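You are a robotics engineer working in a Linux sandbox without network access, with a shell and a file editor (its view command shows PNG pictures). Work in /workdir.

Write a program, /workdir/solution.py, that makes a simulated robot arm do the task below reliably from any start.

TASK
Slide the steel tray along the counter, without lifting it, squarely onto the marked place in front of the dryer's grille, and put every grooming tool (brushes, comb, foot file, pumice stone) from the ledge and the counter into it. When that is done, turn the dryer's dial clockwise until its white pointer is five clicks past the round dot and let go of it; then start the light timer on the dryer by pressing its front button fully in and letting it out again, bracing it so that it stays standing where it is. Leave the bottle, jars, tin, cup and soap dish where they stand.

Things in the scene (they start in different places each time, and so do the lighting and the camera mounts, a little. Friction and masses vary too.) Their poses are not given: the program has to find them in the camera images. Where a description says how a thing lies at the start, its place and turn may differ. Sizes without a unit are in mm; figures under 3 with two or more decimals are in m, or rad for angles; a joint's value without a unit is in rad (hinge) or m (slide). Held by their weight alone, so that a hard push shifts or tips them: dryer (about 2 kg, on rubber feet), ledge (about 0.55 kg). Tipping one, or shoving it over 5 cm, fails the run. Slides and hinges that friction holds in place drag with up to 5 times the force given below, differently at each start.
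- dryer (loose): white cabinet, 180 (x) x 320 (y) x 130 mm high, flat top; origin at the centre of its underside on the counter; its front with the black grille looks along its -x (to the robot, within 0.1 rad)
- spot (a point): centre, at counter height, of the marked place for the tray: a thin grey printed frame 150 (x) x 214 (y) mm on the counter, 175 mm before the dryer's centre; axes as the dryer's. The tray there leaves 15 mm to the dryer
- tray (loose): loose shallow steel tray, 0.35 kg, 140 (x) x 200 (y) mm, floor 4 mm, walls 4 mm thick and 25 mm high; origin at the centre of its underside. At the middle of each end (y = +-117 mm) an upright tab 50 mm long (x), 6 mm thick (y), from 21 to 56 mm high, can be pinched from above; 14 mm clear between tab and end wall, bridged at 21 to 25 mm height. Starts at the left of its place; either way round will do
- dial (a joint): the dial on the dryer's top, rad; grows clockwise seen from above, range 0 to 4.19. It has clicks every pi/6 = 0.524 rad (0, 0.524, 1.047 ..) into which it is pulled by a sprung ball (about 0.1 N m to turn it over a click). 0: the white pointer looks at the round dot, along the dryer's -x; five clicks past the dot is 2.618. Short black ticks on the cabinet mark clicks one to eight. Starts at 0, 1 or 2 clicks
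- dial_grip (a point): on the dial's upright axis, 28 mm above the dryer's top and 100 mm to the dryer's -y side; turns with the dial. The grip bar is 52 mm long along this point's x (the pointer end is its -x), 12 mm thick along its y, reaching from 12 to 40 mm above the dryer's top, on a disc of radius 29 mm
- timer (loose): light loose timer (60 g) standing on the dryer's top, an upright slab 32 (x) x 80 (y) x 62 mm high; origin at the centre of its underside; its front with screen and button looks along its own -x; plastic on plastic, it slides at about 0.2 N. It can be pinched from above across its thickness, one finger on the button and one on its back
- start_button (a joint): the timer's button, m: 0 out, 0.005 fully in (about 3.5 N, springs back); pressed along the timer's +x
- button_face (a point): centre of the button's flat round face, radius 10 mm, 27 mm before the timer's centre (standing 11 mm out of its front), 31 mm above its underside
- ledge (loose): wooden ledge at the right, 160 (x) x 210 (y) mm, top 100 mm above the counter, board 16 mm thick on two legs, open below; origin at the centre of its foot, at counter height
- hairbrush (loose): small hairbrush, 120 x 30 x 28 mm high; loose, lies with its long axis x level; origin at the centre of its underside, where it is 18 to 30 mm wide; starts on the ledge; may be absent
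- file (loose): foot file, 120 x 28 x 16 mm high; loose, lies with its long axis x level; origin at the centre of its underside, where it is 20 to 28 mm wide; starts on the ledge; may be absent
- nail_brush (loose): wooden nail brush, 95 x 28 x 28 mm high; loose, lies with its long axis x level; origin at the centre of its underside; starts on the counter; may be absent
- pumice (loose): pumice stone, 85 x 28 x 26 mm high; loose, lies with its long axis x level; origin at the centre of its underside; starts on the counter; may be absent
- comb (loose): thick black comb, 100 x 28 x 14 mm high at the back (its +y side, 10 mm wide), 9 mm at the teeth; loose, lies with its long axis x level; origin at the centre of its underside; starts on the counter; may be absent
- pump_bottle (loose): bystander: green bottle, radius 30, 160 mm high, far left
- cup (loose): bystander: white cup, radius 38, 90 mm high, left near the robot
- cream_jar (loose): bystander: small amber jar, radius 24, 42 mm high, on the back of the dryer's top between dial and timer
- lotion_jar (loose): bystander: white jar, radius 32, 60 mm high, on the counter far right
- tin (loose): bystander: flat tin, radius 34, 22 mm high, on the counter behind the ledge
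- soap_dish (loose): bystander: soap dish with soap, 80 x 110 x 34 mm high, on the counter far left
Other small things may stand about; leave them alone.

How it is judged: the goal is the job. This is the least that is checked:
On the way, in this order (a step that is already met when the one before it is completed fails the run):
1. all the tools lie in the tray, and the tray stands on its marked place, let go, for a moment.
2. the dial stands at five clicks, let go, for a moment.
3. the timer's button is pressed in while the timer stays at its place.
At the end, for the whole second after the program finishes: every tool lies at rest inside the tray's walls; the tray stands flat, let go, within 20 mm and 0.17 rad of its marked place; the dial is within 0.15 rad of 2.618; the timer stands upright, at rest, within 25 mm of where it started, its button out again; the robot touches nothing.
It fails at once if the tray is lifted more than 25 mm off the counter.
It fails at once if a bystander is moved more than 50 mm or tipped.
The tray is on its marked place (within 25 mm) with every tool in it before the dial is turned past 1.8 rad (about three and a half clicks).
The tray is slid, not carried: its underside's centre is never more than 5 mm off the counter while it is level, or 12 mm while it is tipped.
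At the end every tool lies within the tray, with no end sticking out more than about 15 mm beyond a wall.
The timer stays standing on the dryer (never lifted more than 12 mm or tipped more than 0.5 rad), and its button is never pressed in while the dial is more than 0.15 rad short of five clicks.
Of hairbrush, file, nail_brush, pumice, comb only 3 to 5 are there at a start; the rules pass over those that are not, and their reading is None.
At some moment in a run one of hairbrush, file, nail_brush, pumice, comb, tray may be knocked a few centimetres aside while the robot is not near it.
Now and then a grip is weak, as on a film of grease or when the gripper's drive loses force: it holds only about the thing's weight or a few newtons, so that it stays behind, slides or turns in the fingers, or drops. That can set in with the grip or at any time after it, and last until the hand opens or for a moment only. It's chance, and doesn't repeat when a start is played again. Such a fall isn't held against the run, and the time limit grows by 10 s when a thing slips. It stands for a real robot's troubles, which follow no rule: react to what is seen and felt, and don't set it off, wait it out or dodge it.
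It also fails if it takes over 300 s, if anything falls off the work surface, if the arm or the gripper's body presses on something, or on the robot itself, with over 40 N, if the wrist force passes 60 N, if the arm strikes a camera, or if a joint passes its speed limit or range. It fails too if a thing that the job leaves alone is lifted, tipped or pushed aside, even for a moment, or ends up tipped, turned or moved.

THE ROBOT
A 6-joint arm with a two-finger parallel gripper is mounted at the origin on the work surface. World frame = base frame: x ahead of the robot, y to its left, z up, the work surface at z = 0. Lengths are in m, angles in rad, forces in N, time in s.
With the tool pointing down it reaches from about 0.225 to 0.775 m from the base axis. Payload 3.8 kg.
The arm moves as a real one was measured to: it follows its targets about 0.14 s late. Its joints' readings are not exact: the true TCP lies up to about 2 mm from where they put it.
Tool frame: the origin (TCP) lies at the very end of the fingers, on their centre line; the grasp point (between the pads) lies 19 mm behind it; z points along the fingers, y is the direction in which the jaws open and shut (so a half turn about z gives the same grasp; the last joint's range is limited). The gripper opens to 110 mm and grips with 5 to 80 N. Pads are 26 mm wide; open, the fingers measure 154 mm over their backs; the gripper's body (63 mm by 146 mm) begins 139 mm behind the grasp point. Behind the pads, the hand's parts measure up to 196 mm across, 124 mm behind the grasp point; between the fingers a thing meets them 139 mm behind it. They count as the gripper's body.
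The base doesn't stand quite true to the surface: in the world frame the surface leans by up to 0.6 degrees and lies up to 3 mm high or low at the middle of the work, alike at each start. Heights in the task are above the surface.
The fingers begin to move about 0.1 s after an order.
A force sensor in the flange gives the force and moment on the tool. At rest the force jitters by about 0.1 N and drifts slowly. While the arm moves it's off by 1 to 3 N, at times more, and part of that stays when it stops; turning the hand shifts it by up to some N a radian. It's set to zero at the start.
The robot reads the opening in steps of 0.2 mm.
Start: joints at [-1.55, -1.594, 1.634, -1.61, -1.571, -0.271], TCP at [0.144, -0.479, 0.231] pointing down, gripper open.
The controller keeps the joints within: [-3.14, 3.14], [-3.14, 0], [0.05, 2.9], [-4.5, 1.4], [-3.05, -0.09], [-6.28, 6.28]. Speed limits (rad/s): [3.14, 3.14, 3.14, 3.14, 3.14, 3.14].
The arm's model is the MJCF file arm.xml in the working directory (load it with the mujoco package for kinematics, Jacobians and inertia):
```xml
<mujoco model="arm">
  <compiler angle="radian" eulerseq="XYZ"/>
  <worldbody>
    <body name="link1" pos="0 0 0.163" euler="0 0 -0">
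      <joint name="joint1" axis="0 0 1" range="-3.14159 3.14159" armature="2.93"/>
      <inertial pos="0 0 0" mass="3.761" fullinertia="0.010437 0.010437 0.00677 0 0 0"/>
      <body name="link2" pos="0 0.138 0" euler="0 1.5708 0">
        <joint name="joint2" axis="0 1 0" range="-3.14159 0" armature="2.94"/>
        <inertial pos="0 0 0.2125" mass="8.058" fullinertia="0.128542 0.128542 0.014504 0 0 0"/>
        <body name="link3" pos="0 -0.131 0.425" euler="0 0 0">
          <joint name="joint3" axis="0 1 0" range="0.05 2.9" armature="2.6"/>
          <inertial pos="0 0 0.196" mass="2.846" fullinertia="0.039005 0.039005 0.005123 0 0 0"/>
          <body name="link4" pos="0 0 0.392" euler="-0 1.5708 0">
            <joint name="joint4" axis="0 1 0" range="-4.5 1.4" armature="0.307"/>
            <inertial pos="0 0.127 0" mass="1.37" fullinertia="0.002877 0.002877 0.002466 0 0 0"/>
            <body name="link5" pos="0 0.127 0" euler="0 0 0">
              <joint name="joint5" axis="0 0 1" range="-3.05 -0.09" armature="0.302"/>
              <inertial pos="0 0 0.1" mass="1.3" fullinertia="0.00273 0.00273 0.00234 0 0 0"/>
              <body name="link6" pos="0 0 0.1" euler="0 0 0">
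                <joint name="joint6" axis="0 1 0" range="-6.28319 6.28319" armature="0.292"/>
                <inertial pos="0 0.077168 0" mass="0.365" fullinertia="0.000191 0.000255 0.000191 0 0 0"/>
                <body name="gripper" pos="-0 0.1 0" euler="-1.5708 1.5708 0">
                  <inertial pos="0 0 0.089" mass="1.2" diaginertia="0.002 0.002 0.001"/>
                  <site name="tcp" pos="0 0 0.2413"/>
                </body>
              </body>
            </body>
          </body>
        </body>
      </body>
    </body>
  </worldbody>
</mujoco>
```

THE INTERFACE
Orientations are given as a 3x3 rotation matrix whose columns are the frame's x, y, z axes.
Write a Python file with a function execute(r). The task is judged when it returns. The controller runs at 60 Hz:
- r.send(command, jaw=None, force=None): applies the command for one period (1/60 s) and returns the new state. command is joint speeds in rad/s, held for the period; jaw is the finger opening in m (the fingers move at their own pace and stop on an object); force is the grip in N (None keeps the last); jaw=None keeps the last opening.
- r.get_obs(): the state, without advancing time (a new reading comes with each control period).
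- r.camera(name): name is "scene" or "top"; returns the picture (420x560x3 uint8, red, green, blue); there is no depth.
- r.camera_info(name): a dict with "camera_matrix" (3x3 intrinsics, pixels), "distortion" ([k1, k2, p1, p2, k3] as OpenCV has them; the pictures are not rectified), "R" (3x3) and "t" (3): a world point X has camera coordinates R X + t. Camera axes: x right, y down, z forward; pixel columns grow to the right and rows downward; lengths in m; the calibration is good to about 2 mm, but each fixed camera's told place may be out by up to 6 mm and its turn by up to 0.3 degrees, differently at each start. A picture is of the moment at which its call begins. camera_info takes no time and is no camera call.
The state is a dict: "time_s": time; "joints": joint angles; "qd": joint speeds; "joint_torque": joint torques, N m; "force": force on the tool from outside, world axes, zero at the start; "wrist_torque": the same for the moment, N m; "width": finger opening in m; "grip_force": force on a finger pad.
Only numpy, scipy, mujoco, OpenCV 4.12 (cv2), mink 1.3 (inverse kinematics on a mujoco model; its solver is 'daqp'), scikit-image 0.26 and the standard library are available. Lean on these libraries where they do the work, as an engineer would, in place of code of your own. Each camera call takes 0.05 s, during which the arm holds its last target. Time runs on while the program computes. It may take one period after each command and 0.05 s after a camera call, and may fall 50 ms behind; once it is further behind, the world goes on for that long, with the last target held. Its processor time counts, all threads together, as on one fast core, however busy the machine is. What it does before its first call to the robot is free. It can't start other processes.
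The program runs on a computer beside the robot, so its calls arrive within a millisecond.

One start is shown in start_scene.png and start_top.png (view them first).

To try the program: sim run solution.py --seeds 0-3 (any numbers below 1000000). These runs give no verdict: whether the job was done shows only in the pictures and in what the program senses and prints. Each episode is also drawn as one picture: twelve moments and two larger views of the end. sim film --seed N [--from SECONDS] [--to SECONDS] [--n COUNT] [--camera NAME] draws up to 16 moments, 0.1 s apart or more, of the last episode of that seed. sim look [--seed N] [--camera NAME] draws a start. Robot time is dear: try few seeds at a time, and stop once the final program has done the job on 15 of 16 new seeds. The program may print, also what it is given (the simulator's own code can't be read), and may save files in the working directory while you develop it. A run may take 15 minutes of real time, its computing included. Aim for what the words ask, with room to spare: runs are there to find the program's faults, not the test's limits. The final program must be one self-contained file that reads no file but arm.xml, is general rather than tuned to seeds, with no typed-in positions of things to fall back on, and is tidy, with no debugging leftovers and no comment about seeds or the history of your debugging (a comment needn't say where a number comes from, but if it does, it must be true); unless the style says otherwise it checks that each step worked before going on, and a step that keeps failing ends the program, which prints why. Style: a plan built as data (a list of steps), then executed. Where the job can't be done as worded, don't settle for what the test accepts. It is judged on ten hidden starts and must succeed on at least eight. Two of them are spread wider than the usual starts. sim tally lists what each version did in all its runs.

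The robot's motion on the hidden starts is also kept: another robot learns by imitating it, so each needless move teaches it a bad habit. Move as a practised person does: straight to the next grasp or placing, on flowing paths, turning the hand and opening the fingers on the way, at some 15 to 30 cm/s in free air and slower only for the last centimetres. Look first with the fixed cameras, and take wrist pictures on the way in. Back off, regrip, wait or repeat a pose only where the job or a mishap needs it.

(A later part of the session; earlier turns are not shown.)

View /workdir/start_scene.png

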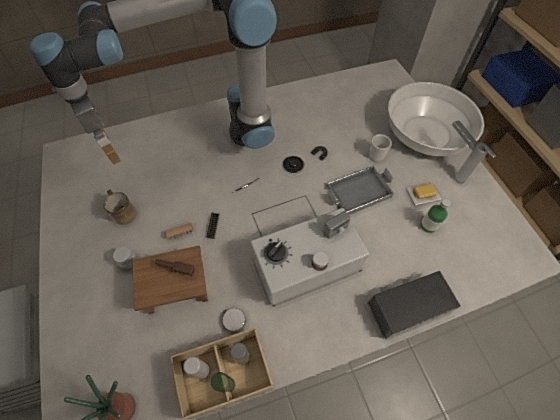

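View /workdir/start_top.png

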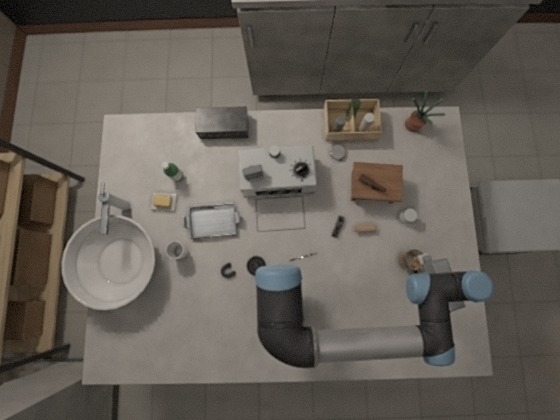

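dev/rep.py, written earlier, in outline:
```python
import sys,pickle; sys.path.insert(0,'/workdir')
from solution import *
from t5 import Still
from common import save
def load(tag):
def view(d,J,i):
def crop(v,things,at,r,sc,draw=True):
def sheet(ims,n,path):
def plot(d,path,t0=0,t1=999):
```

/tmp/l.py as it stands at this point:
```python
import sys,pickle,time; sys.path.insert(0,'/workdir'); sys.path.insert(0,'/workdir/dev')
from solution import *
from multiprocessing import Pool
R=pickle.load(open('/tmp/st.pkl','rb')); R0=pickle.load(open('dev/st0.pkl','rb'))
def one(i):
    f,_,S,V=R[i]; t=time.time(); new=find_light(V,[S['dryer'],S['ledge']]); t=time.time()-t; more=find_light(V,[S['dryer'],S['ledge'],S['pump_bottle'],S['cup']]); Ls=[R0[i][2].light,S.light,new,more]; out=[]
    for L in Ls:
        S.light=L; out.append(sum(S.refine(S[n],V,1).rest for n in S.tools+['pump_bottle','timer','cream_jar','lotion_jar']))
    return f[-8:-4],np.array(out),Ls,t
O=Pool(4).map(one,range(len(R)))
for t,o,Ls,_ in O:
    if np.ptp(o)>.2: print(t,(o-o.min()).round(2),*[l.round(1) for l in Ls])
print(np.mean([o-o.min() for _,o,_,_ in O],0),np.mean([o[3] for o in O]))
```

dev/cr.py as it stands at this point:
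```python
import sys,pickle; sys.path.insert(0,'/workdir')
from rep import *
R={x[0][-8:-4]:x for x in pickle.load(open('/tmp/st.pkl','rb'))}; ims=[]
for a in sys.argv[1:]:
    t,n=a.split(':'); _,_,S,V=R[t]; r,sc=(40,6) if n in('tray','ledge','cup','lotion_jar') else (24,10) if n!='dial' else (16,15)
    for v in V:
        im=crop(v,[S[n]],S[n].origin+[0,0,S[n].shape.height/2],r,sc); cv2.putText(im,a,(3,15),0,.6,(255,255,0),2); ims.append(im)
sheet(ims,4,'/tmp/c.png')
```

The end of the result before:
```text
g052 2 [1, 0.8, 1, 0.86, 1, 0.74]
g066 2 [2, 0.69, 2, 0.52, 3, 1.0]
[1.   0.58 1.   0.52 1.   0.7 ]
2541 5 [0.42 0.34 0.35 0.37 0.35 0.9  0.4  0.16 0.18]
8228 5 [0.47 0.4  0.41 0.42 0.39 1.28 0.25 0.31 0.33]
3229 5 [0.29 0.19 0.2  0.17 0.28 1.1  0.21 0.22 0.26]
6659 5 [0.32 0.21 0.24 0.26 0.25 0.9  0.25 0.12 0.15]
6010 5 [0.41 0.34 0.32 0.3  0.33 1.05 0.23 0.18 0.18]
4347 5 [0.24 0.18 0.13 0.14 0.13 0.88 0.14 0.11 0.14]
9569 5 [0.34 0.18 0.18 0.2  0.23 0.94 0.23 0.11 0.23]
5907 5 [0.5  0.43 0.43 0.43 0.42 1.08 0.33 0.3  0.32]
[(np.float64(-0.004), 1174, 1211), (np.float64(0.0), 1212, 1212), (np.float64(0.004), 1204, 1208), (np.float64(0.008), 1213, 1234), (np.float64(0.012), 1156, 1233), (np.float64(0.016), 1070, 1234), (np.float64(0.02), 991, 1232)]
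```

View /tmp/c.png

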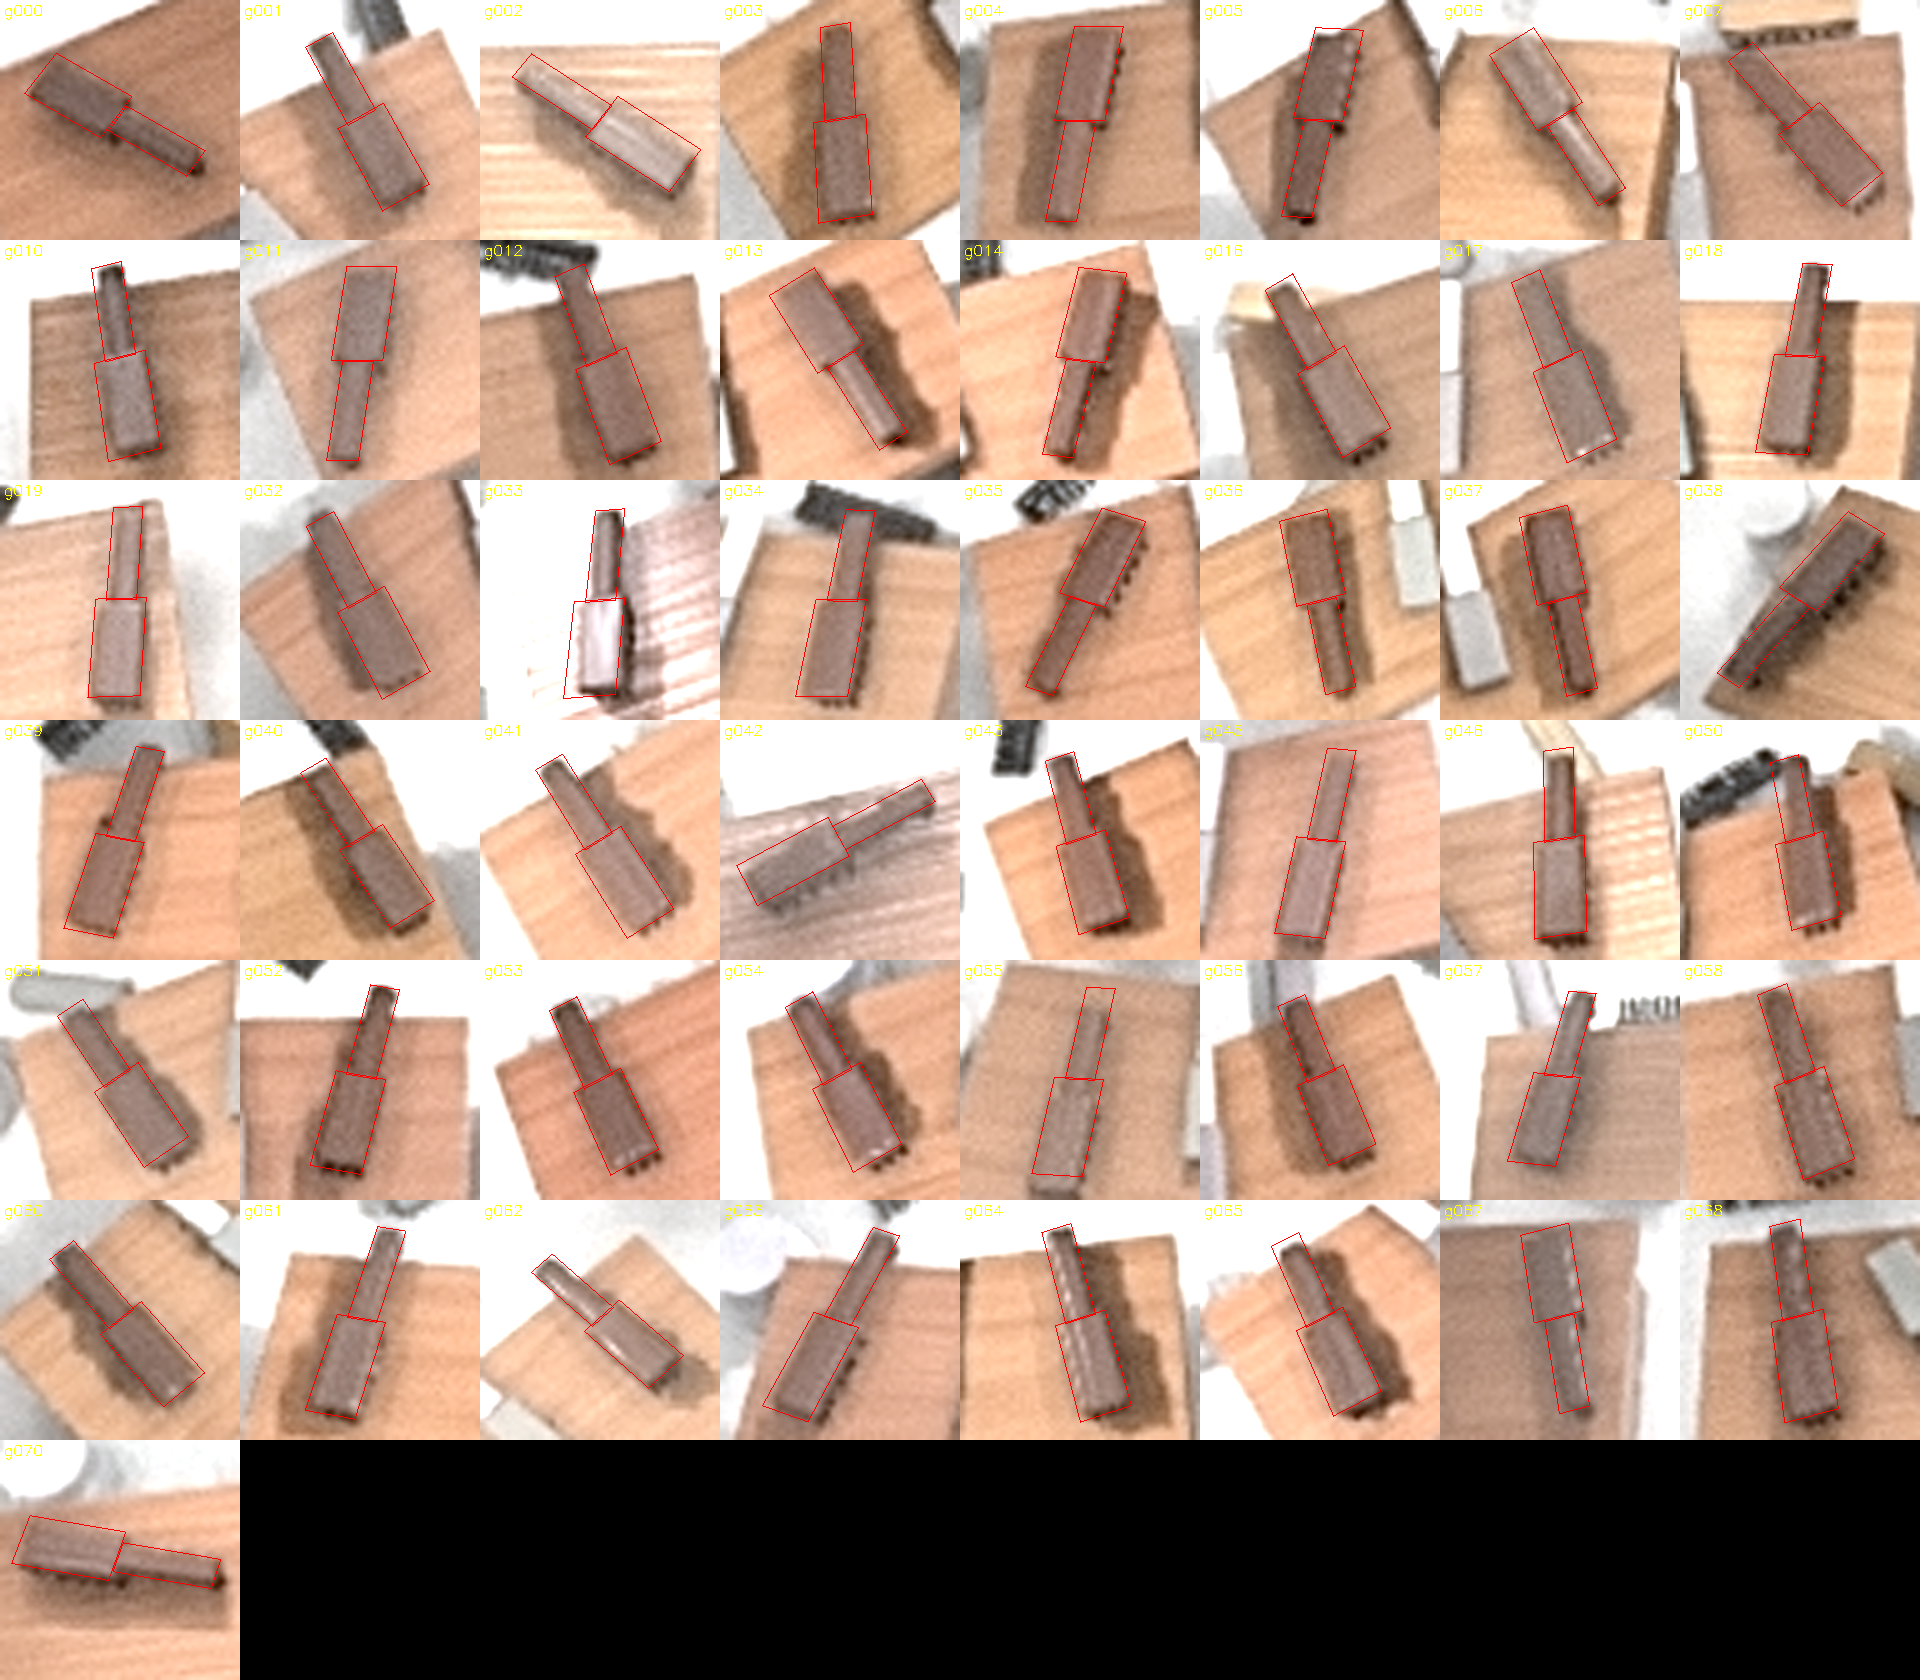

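```bash
cd /workdir && export OPENBLAS_NUM_THREADS=1 OMP_NUM_THREADS=1; python dev/cr.py g052:dial g066:dial g035:timer g052:timer; cp /tmp/c.png /tmp/c1.png; cat > /tmp/dl.py <<'E'
import sys,pickle,time; sys.path.insert(0,'/workdir'); sys.path.insert(0,'/workdir/dev')
from rep import *
R=pickle.load(open('/tmp/st.pkl','rb')); ims=[]
for f,_,S,V in R:
    if f[-8]=='g':
        t=S.read_dial(S['dial'],V)[1]; a=np.vstack([crop(v,[t],t.origin+[0,0,.02],16,5) for v in V]); cv2.putText(a,f[-8:-4],(3,15),0,.5,(255,255,0)); ims.append(a)
sheet(ims,12,'/tmp/c.png')
E
python /tmp/dl.py
```

View /tmp/c1.png

View /tmp/c.png

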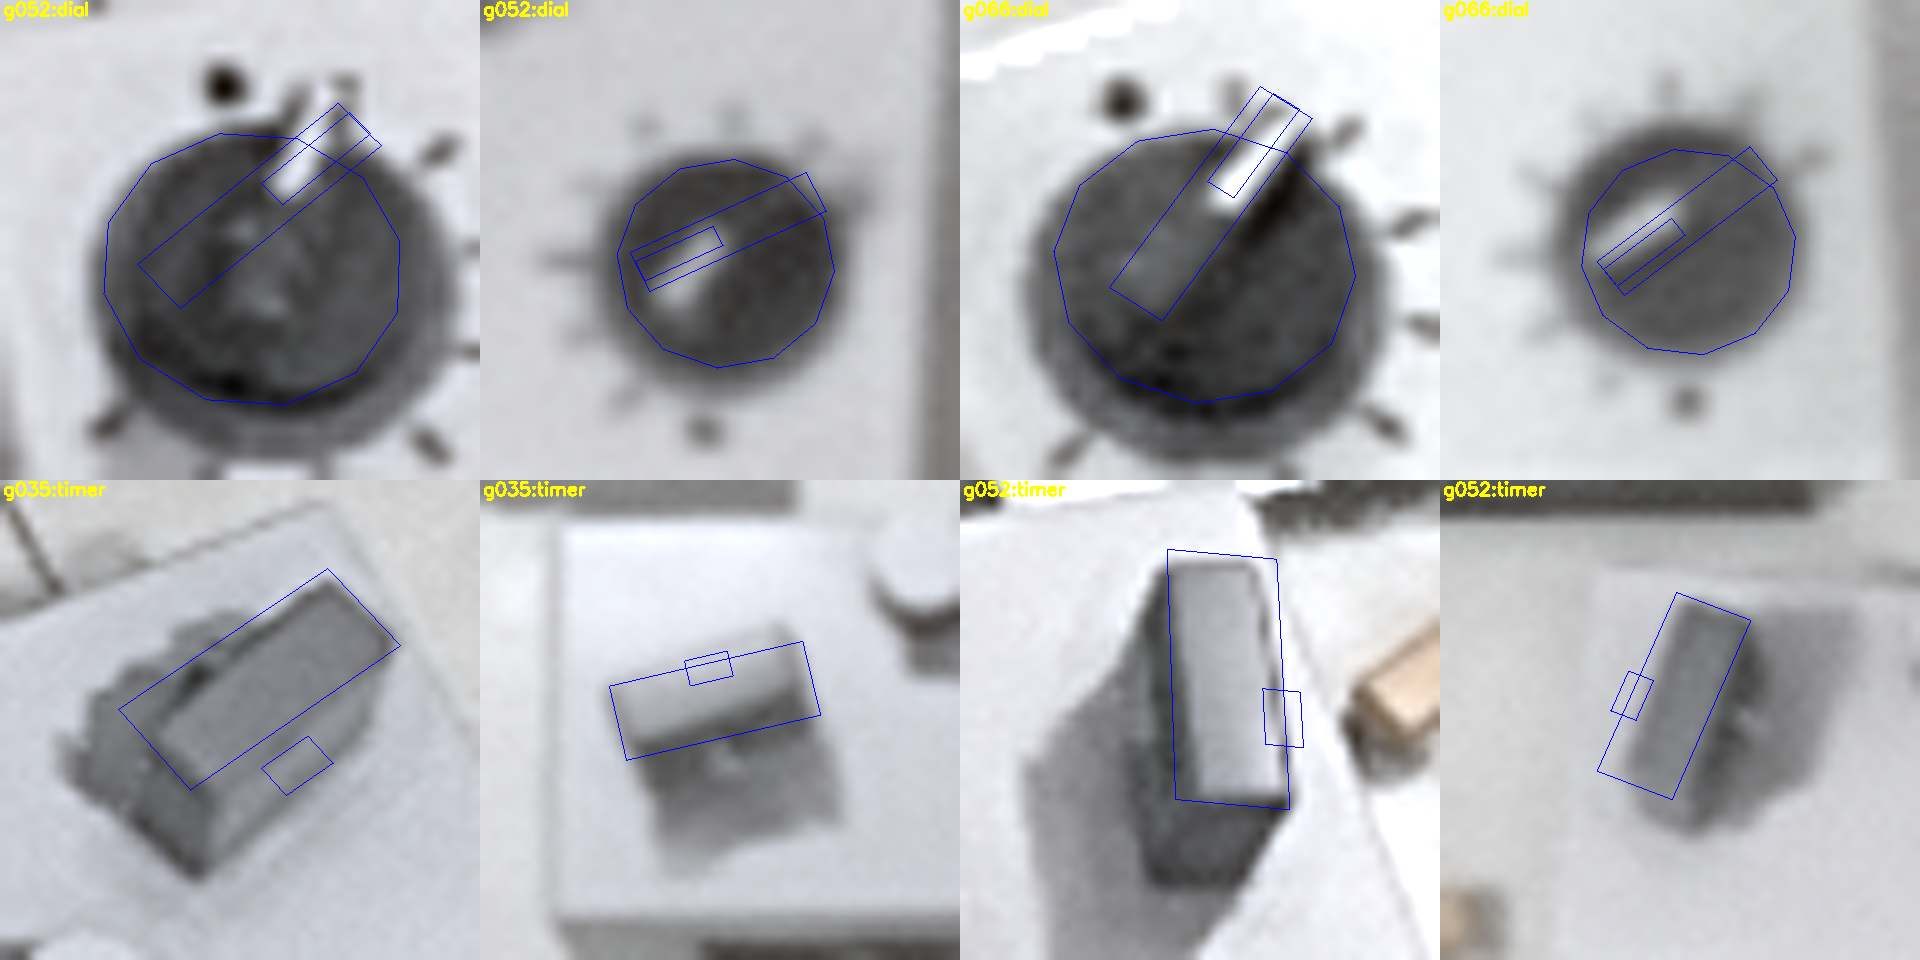

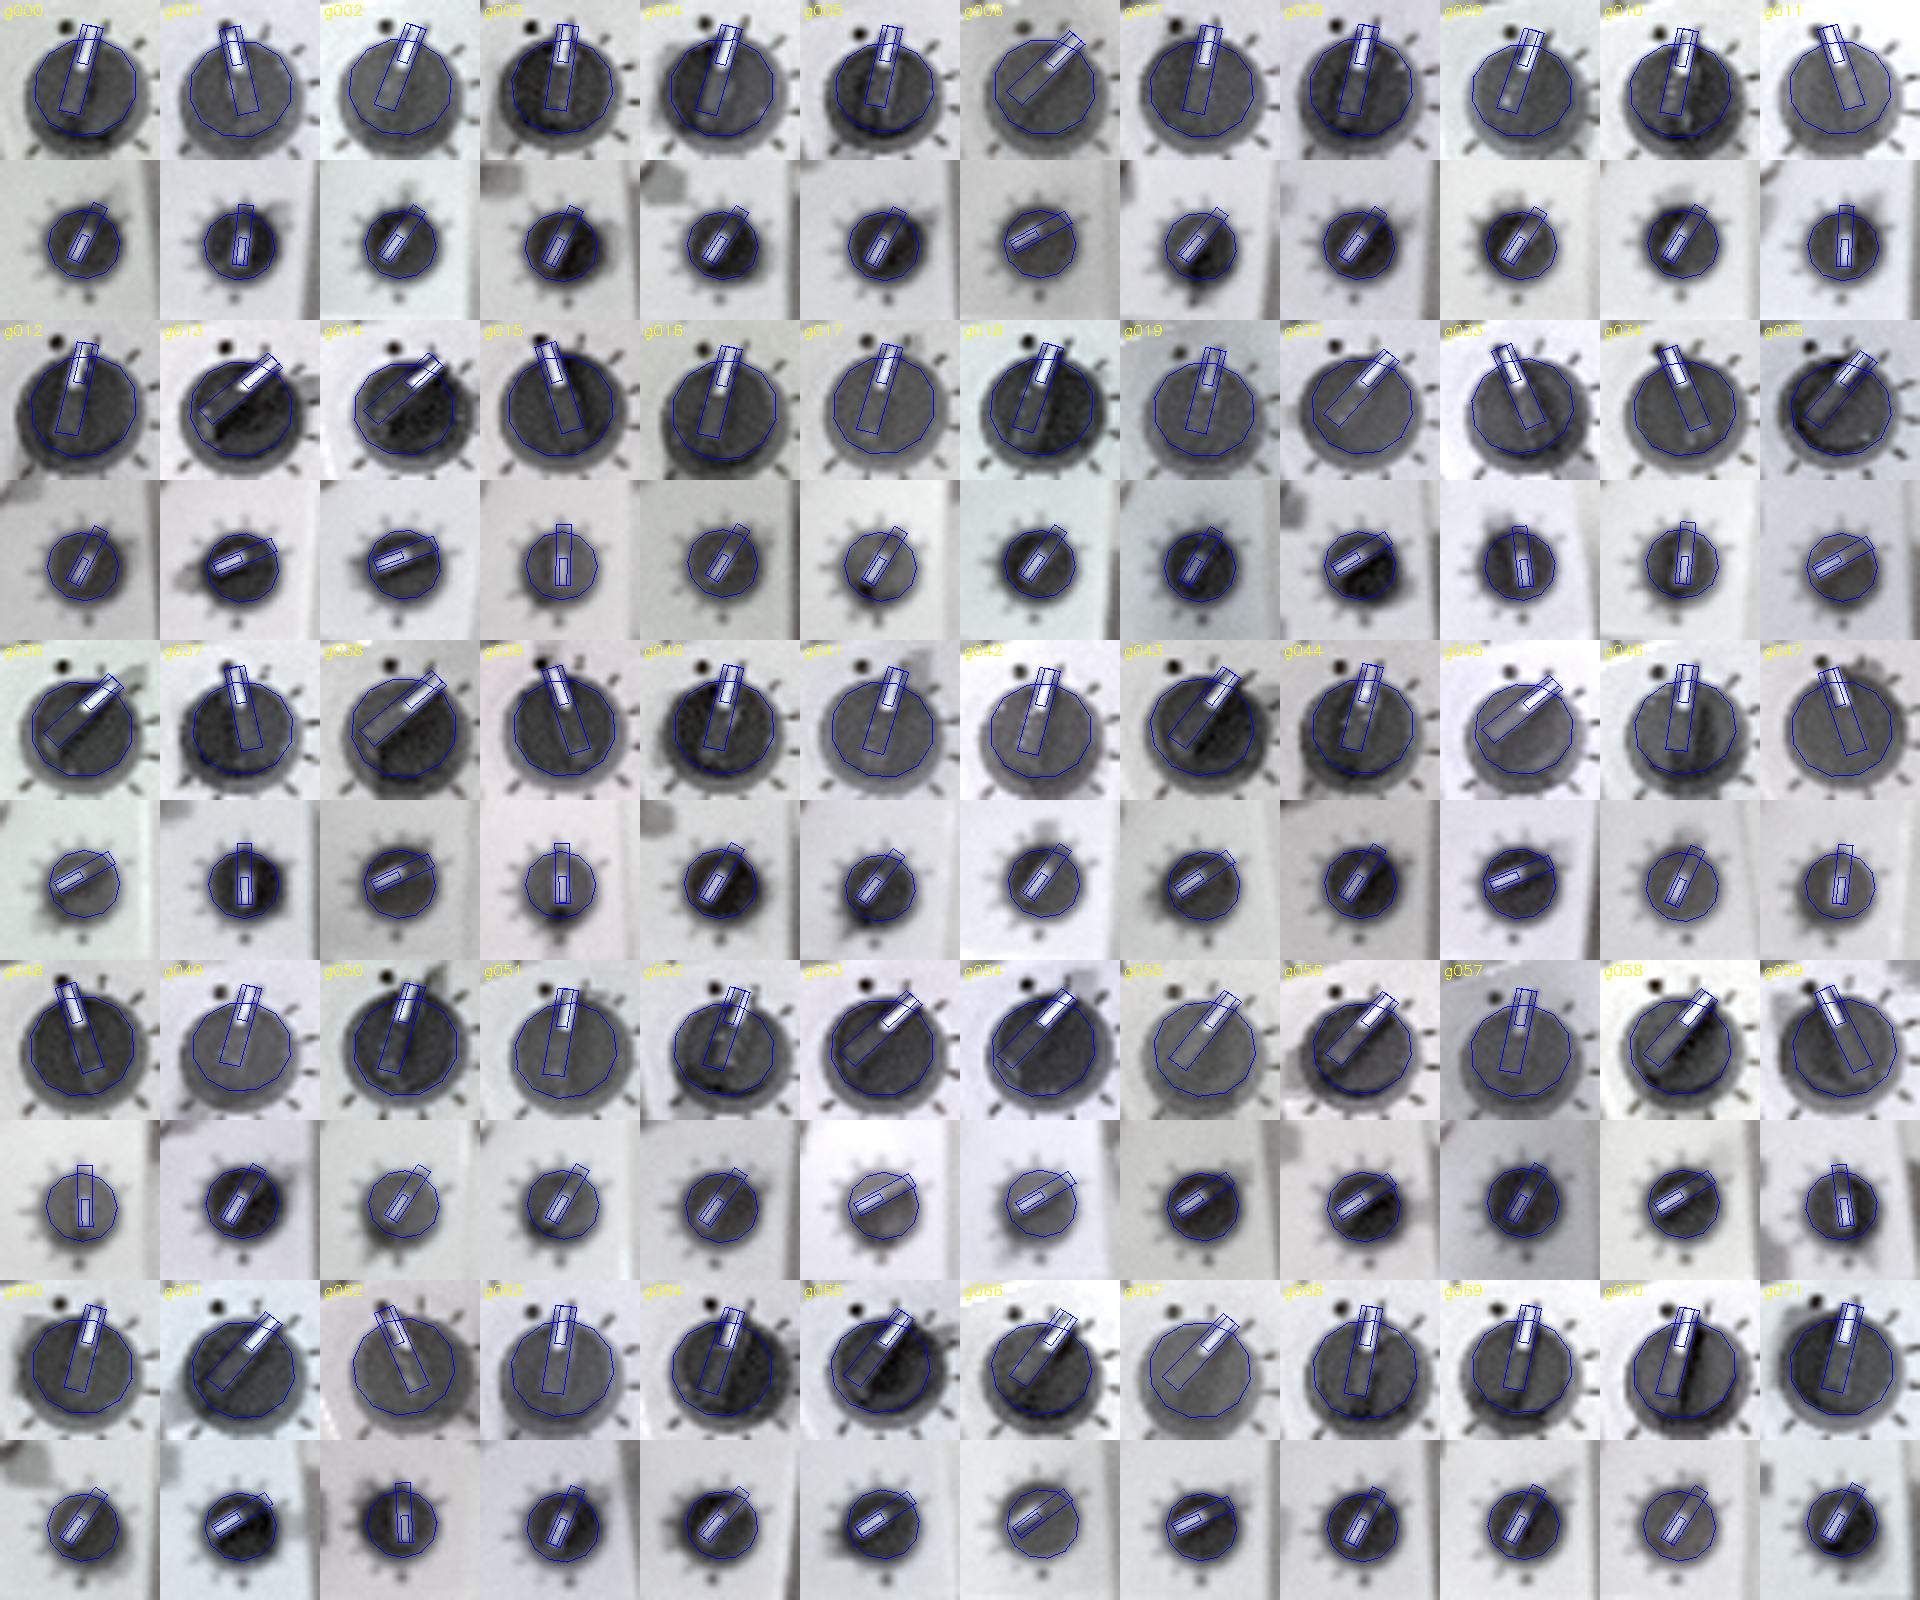

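```bash
cd /workdir && export OPENBLAS_NUM_THREADS=1 OMP_NUM_THREADS=1; cat > /tmp/dl.py <<'E'
import sys,pickle,time; sys.path.insert(0,'/workdir'); sys.path.insert(0,'/workdir/dev')
from rep import *
from multiprocessing import Pool
R=[x for x in pickle.load(open('/tmp/st.pkl','rb')) if x[0][-8]=='g']; ims=[]
def one(a):
    rad,h=a
    SHAPES['dial']=Shape(*([drum(rad,0,h)] if rad else []),drum(29,h,12),box(-26,26,-6,6,12,40),box(-26,0,-3,3,40,40.5),period=2*np.pi); o=[]
    for f,_,S,V in R[::2]:
        t=S.read_dial(S['dial'],V)[1]; r=S.refine(t,V,3); p=[S.refine(t,[v],3).thing.pose[:2] for v in V]; o.append([r.rest*r.gain/r.share/1 if 0 else r.share,*(p[0]-p[1])*1000,*(S['dryer'].to_local(r.thing.origin)[:2]*1000)])
    return a,np.mean(o,0).round(2),np.std(o,0).round(2)
for o in Pool(4).map(one,[(0,0),(31,.5),(32,.5),(33,.5),(34,.5),(35,.5),(32,2),(33,2)]): print(o)
for f,_,S,V in R:
    t=S['timer']; a=np.vstack([crop(v,[],t.origin+[0,0,.03],20,4) for v in V])
    for k,v in enumerate(V):
        c=np.round(v.camera.project(t.origin+[0,0,.03])).astype(int)-20; p=(v.camera.project(t.to_world([[-.045,0,.031],[-.06,0,.031]]))-c+.5)*4+[0,160*k]; cv2.line(a,*p.astype(int).tolist(),(255,0,0),2)
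    cv2.putText(a,f[-8:-4],(3,15),0,.5,(255,0,255)); ims.append(a)
sheet(ims,12,'/tmp/c.png')
E
python /tmp/dl.py
```

View /tmp/c.png

```text
((0, 0), array([   0.62,   -0.16,    0.17,  -23.09, -100.2 ]), array([0.02, 0.81, 1.21, 1.42, 3.35]))
((31, 0.5), array([   0.66,   -1.89,    0.62,  -22.79, -100.43]), array([0.02, 1.19, 1.51, 1.25, 3.27]))
((32, 0.5), array([   0.68,   -1.98,    0.78,  -22.63, -100.35]), array([0.02, 1.33, 1.46, 1.13, 3.28]))
((33, 0.5), array([   0.7 ,   -1.97,    0.68,  -22.39, -100.4 ]), array([0.02, 1.43, 1.52, 0.99, 3.37]))
((34, 0.5), array([   0.73,   -1.54,    0.64,  -22.27, -100.37]), array([0.02, 1.36, 1.63, 0.85, 3.33]))
((35, 0.5), array([   0.75,   -1.04,    0.41,  -22.22, -100.43]), array([0.02, 1.25, 1.63, 0.86, 3.57]))
((32, 2), array([   0.68,   -1.83,    0.66,  -22.59, -100.41]), array([0.02, 1.23, 1.58, 1.16, 3.26]))
((33, 2), array([   0.71,   -1.71,    0.73,  -22.39, -100.4 ]), array([0.02, 1.31, 1.53, 0.98, 3.34]))
```

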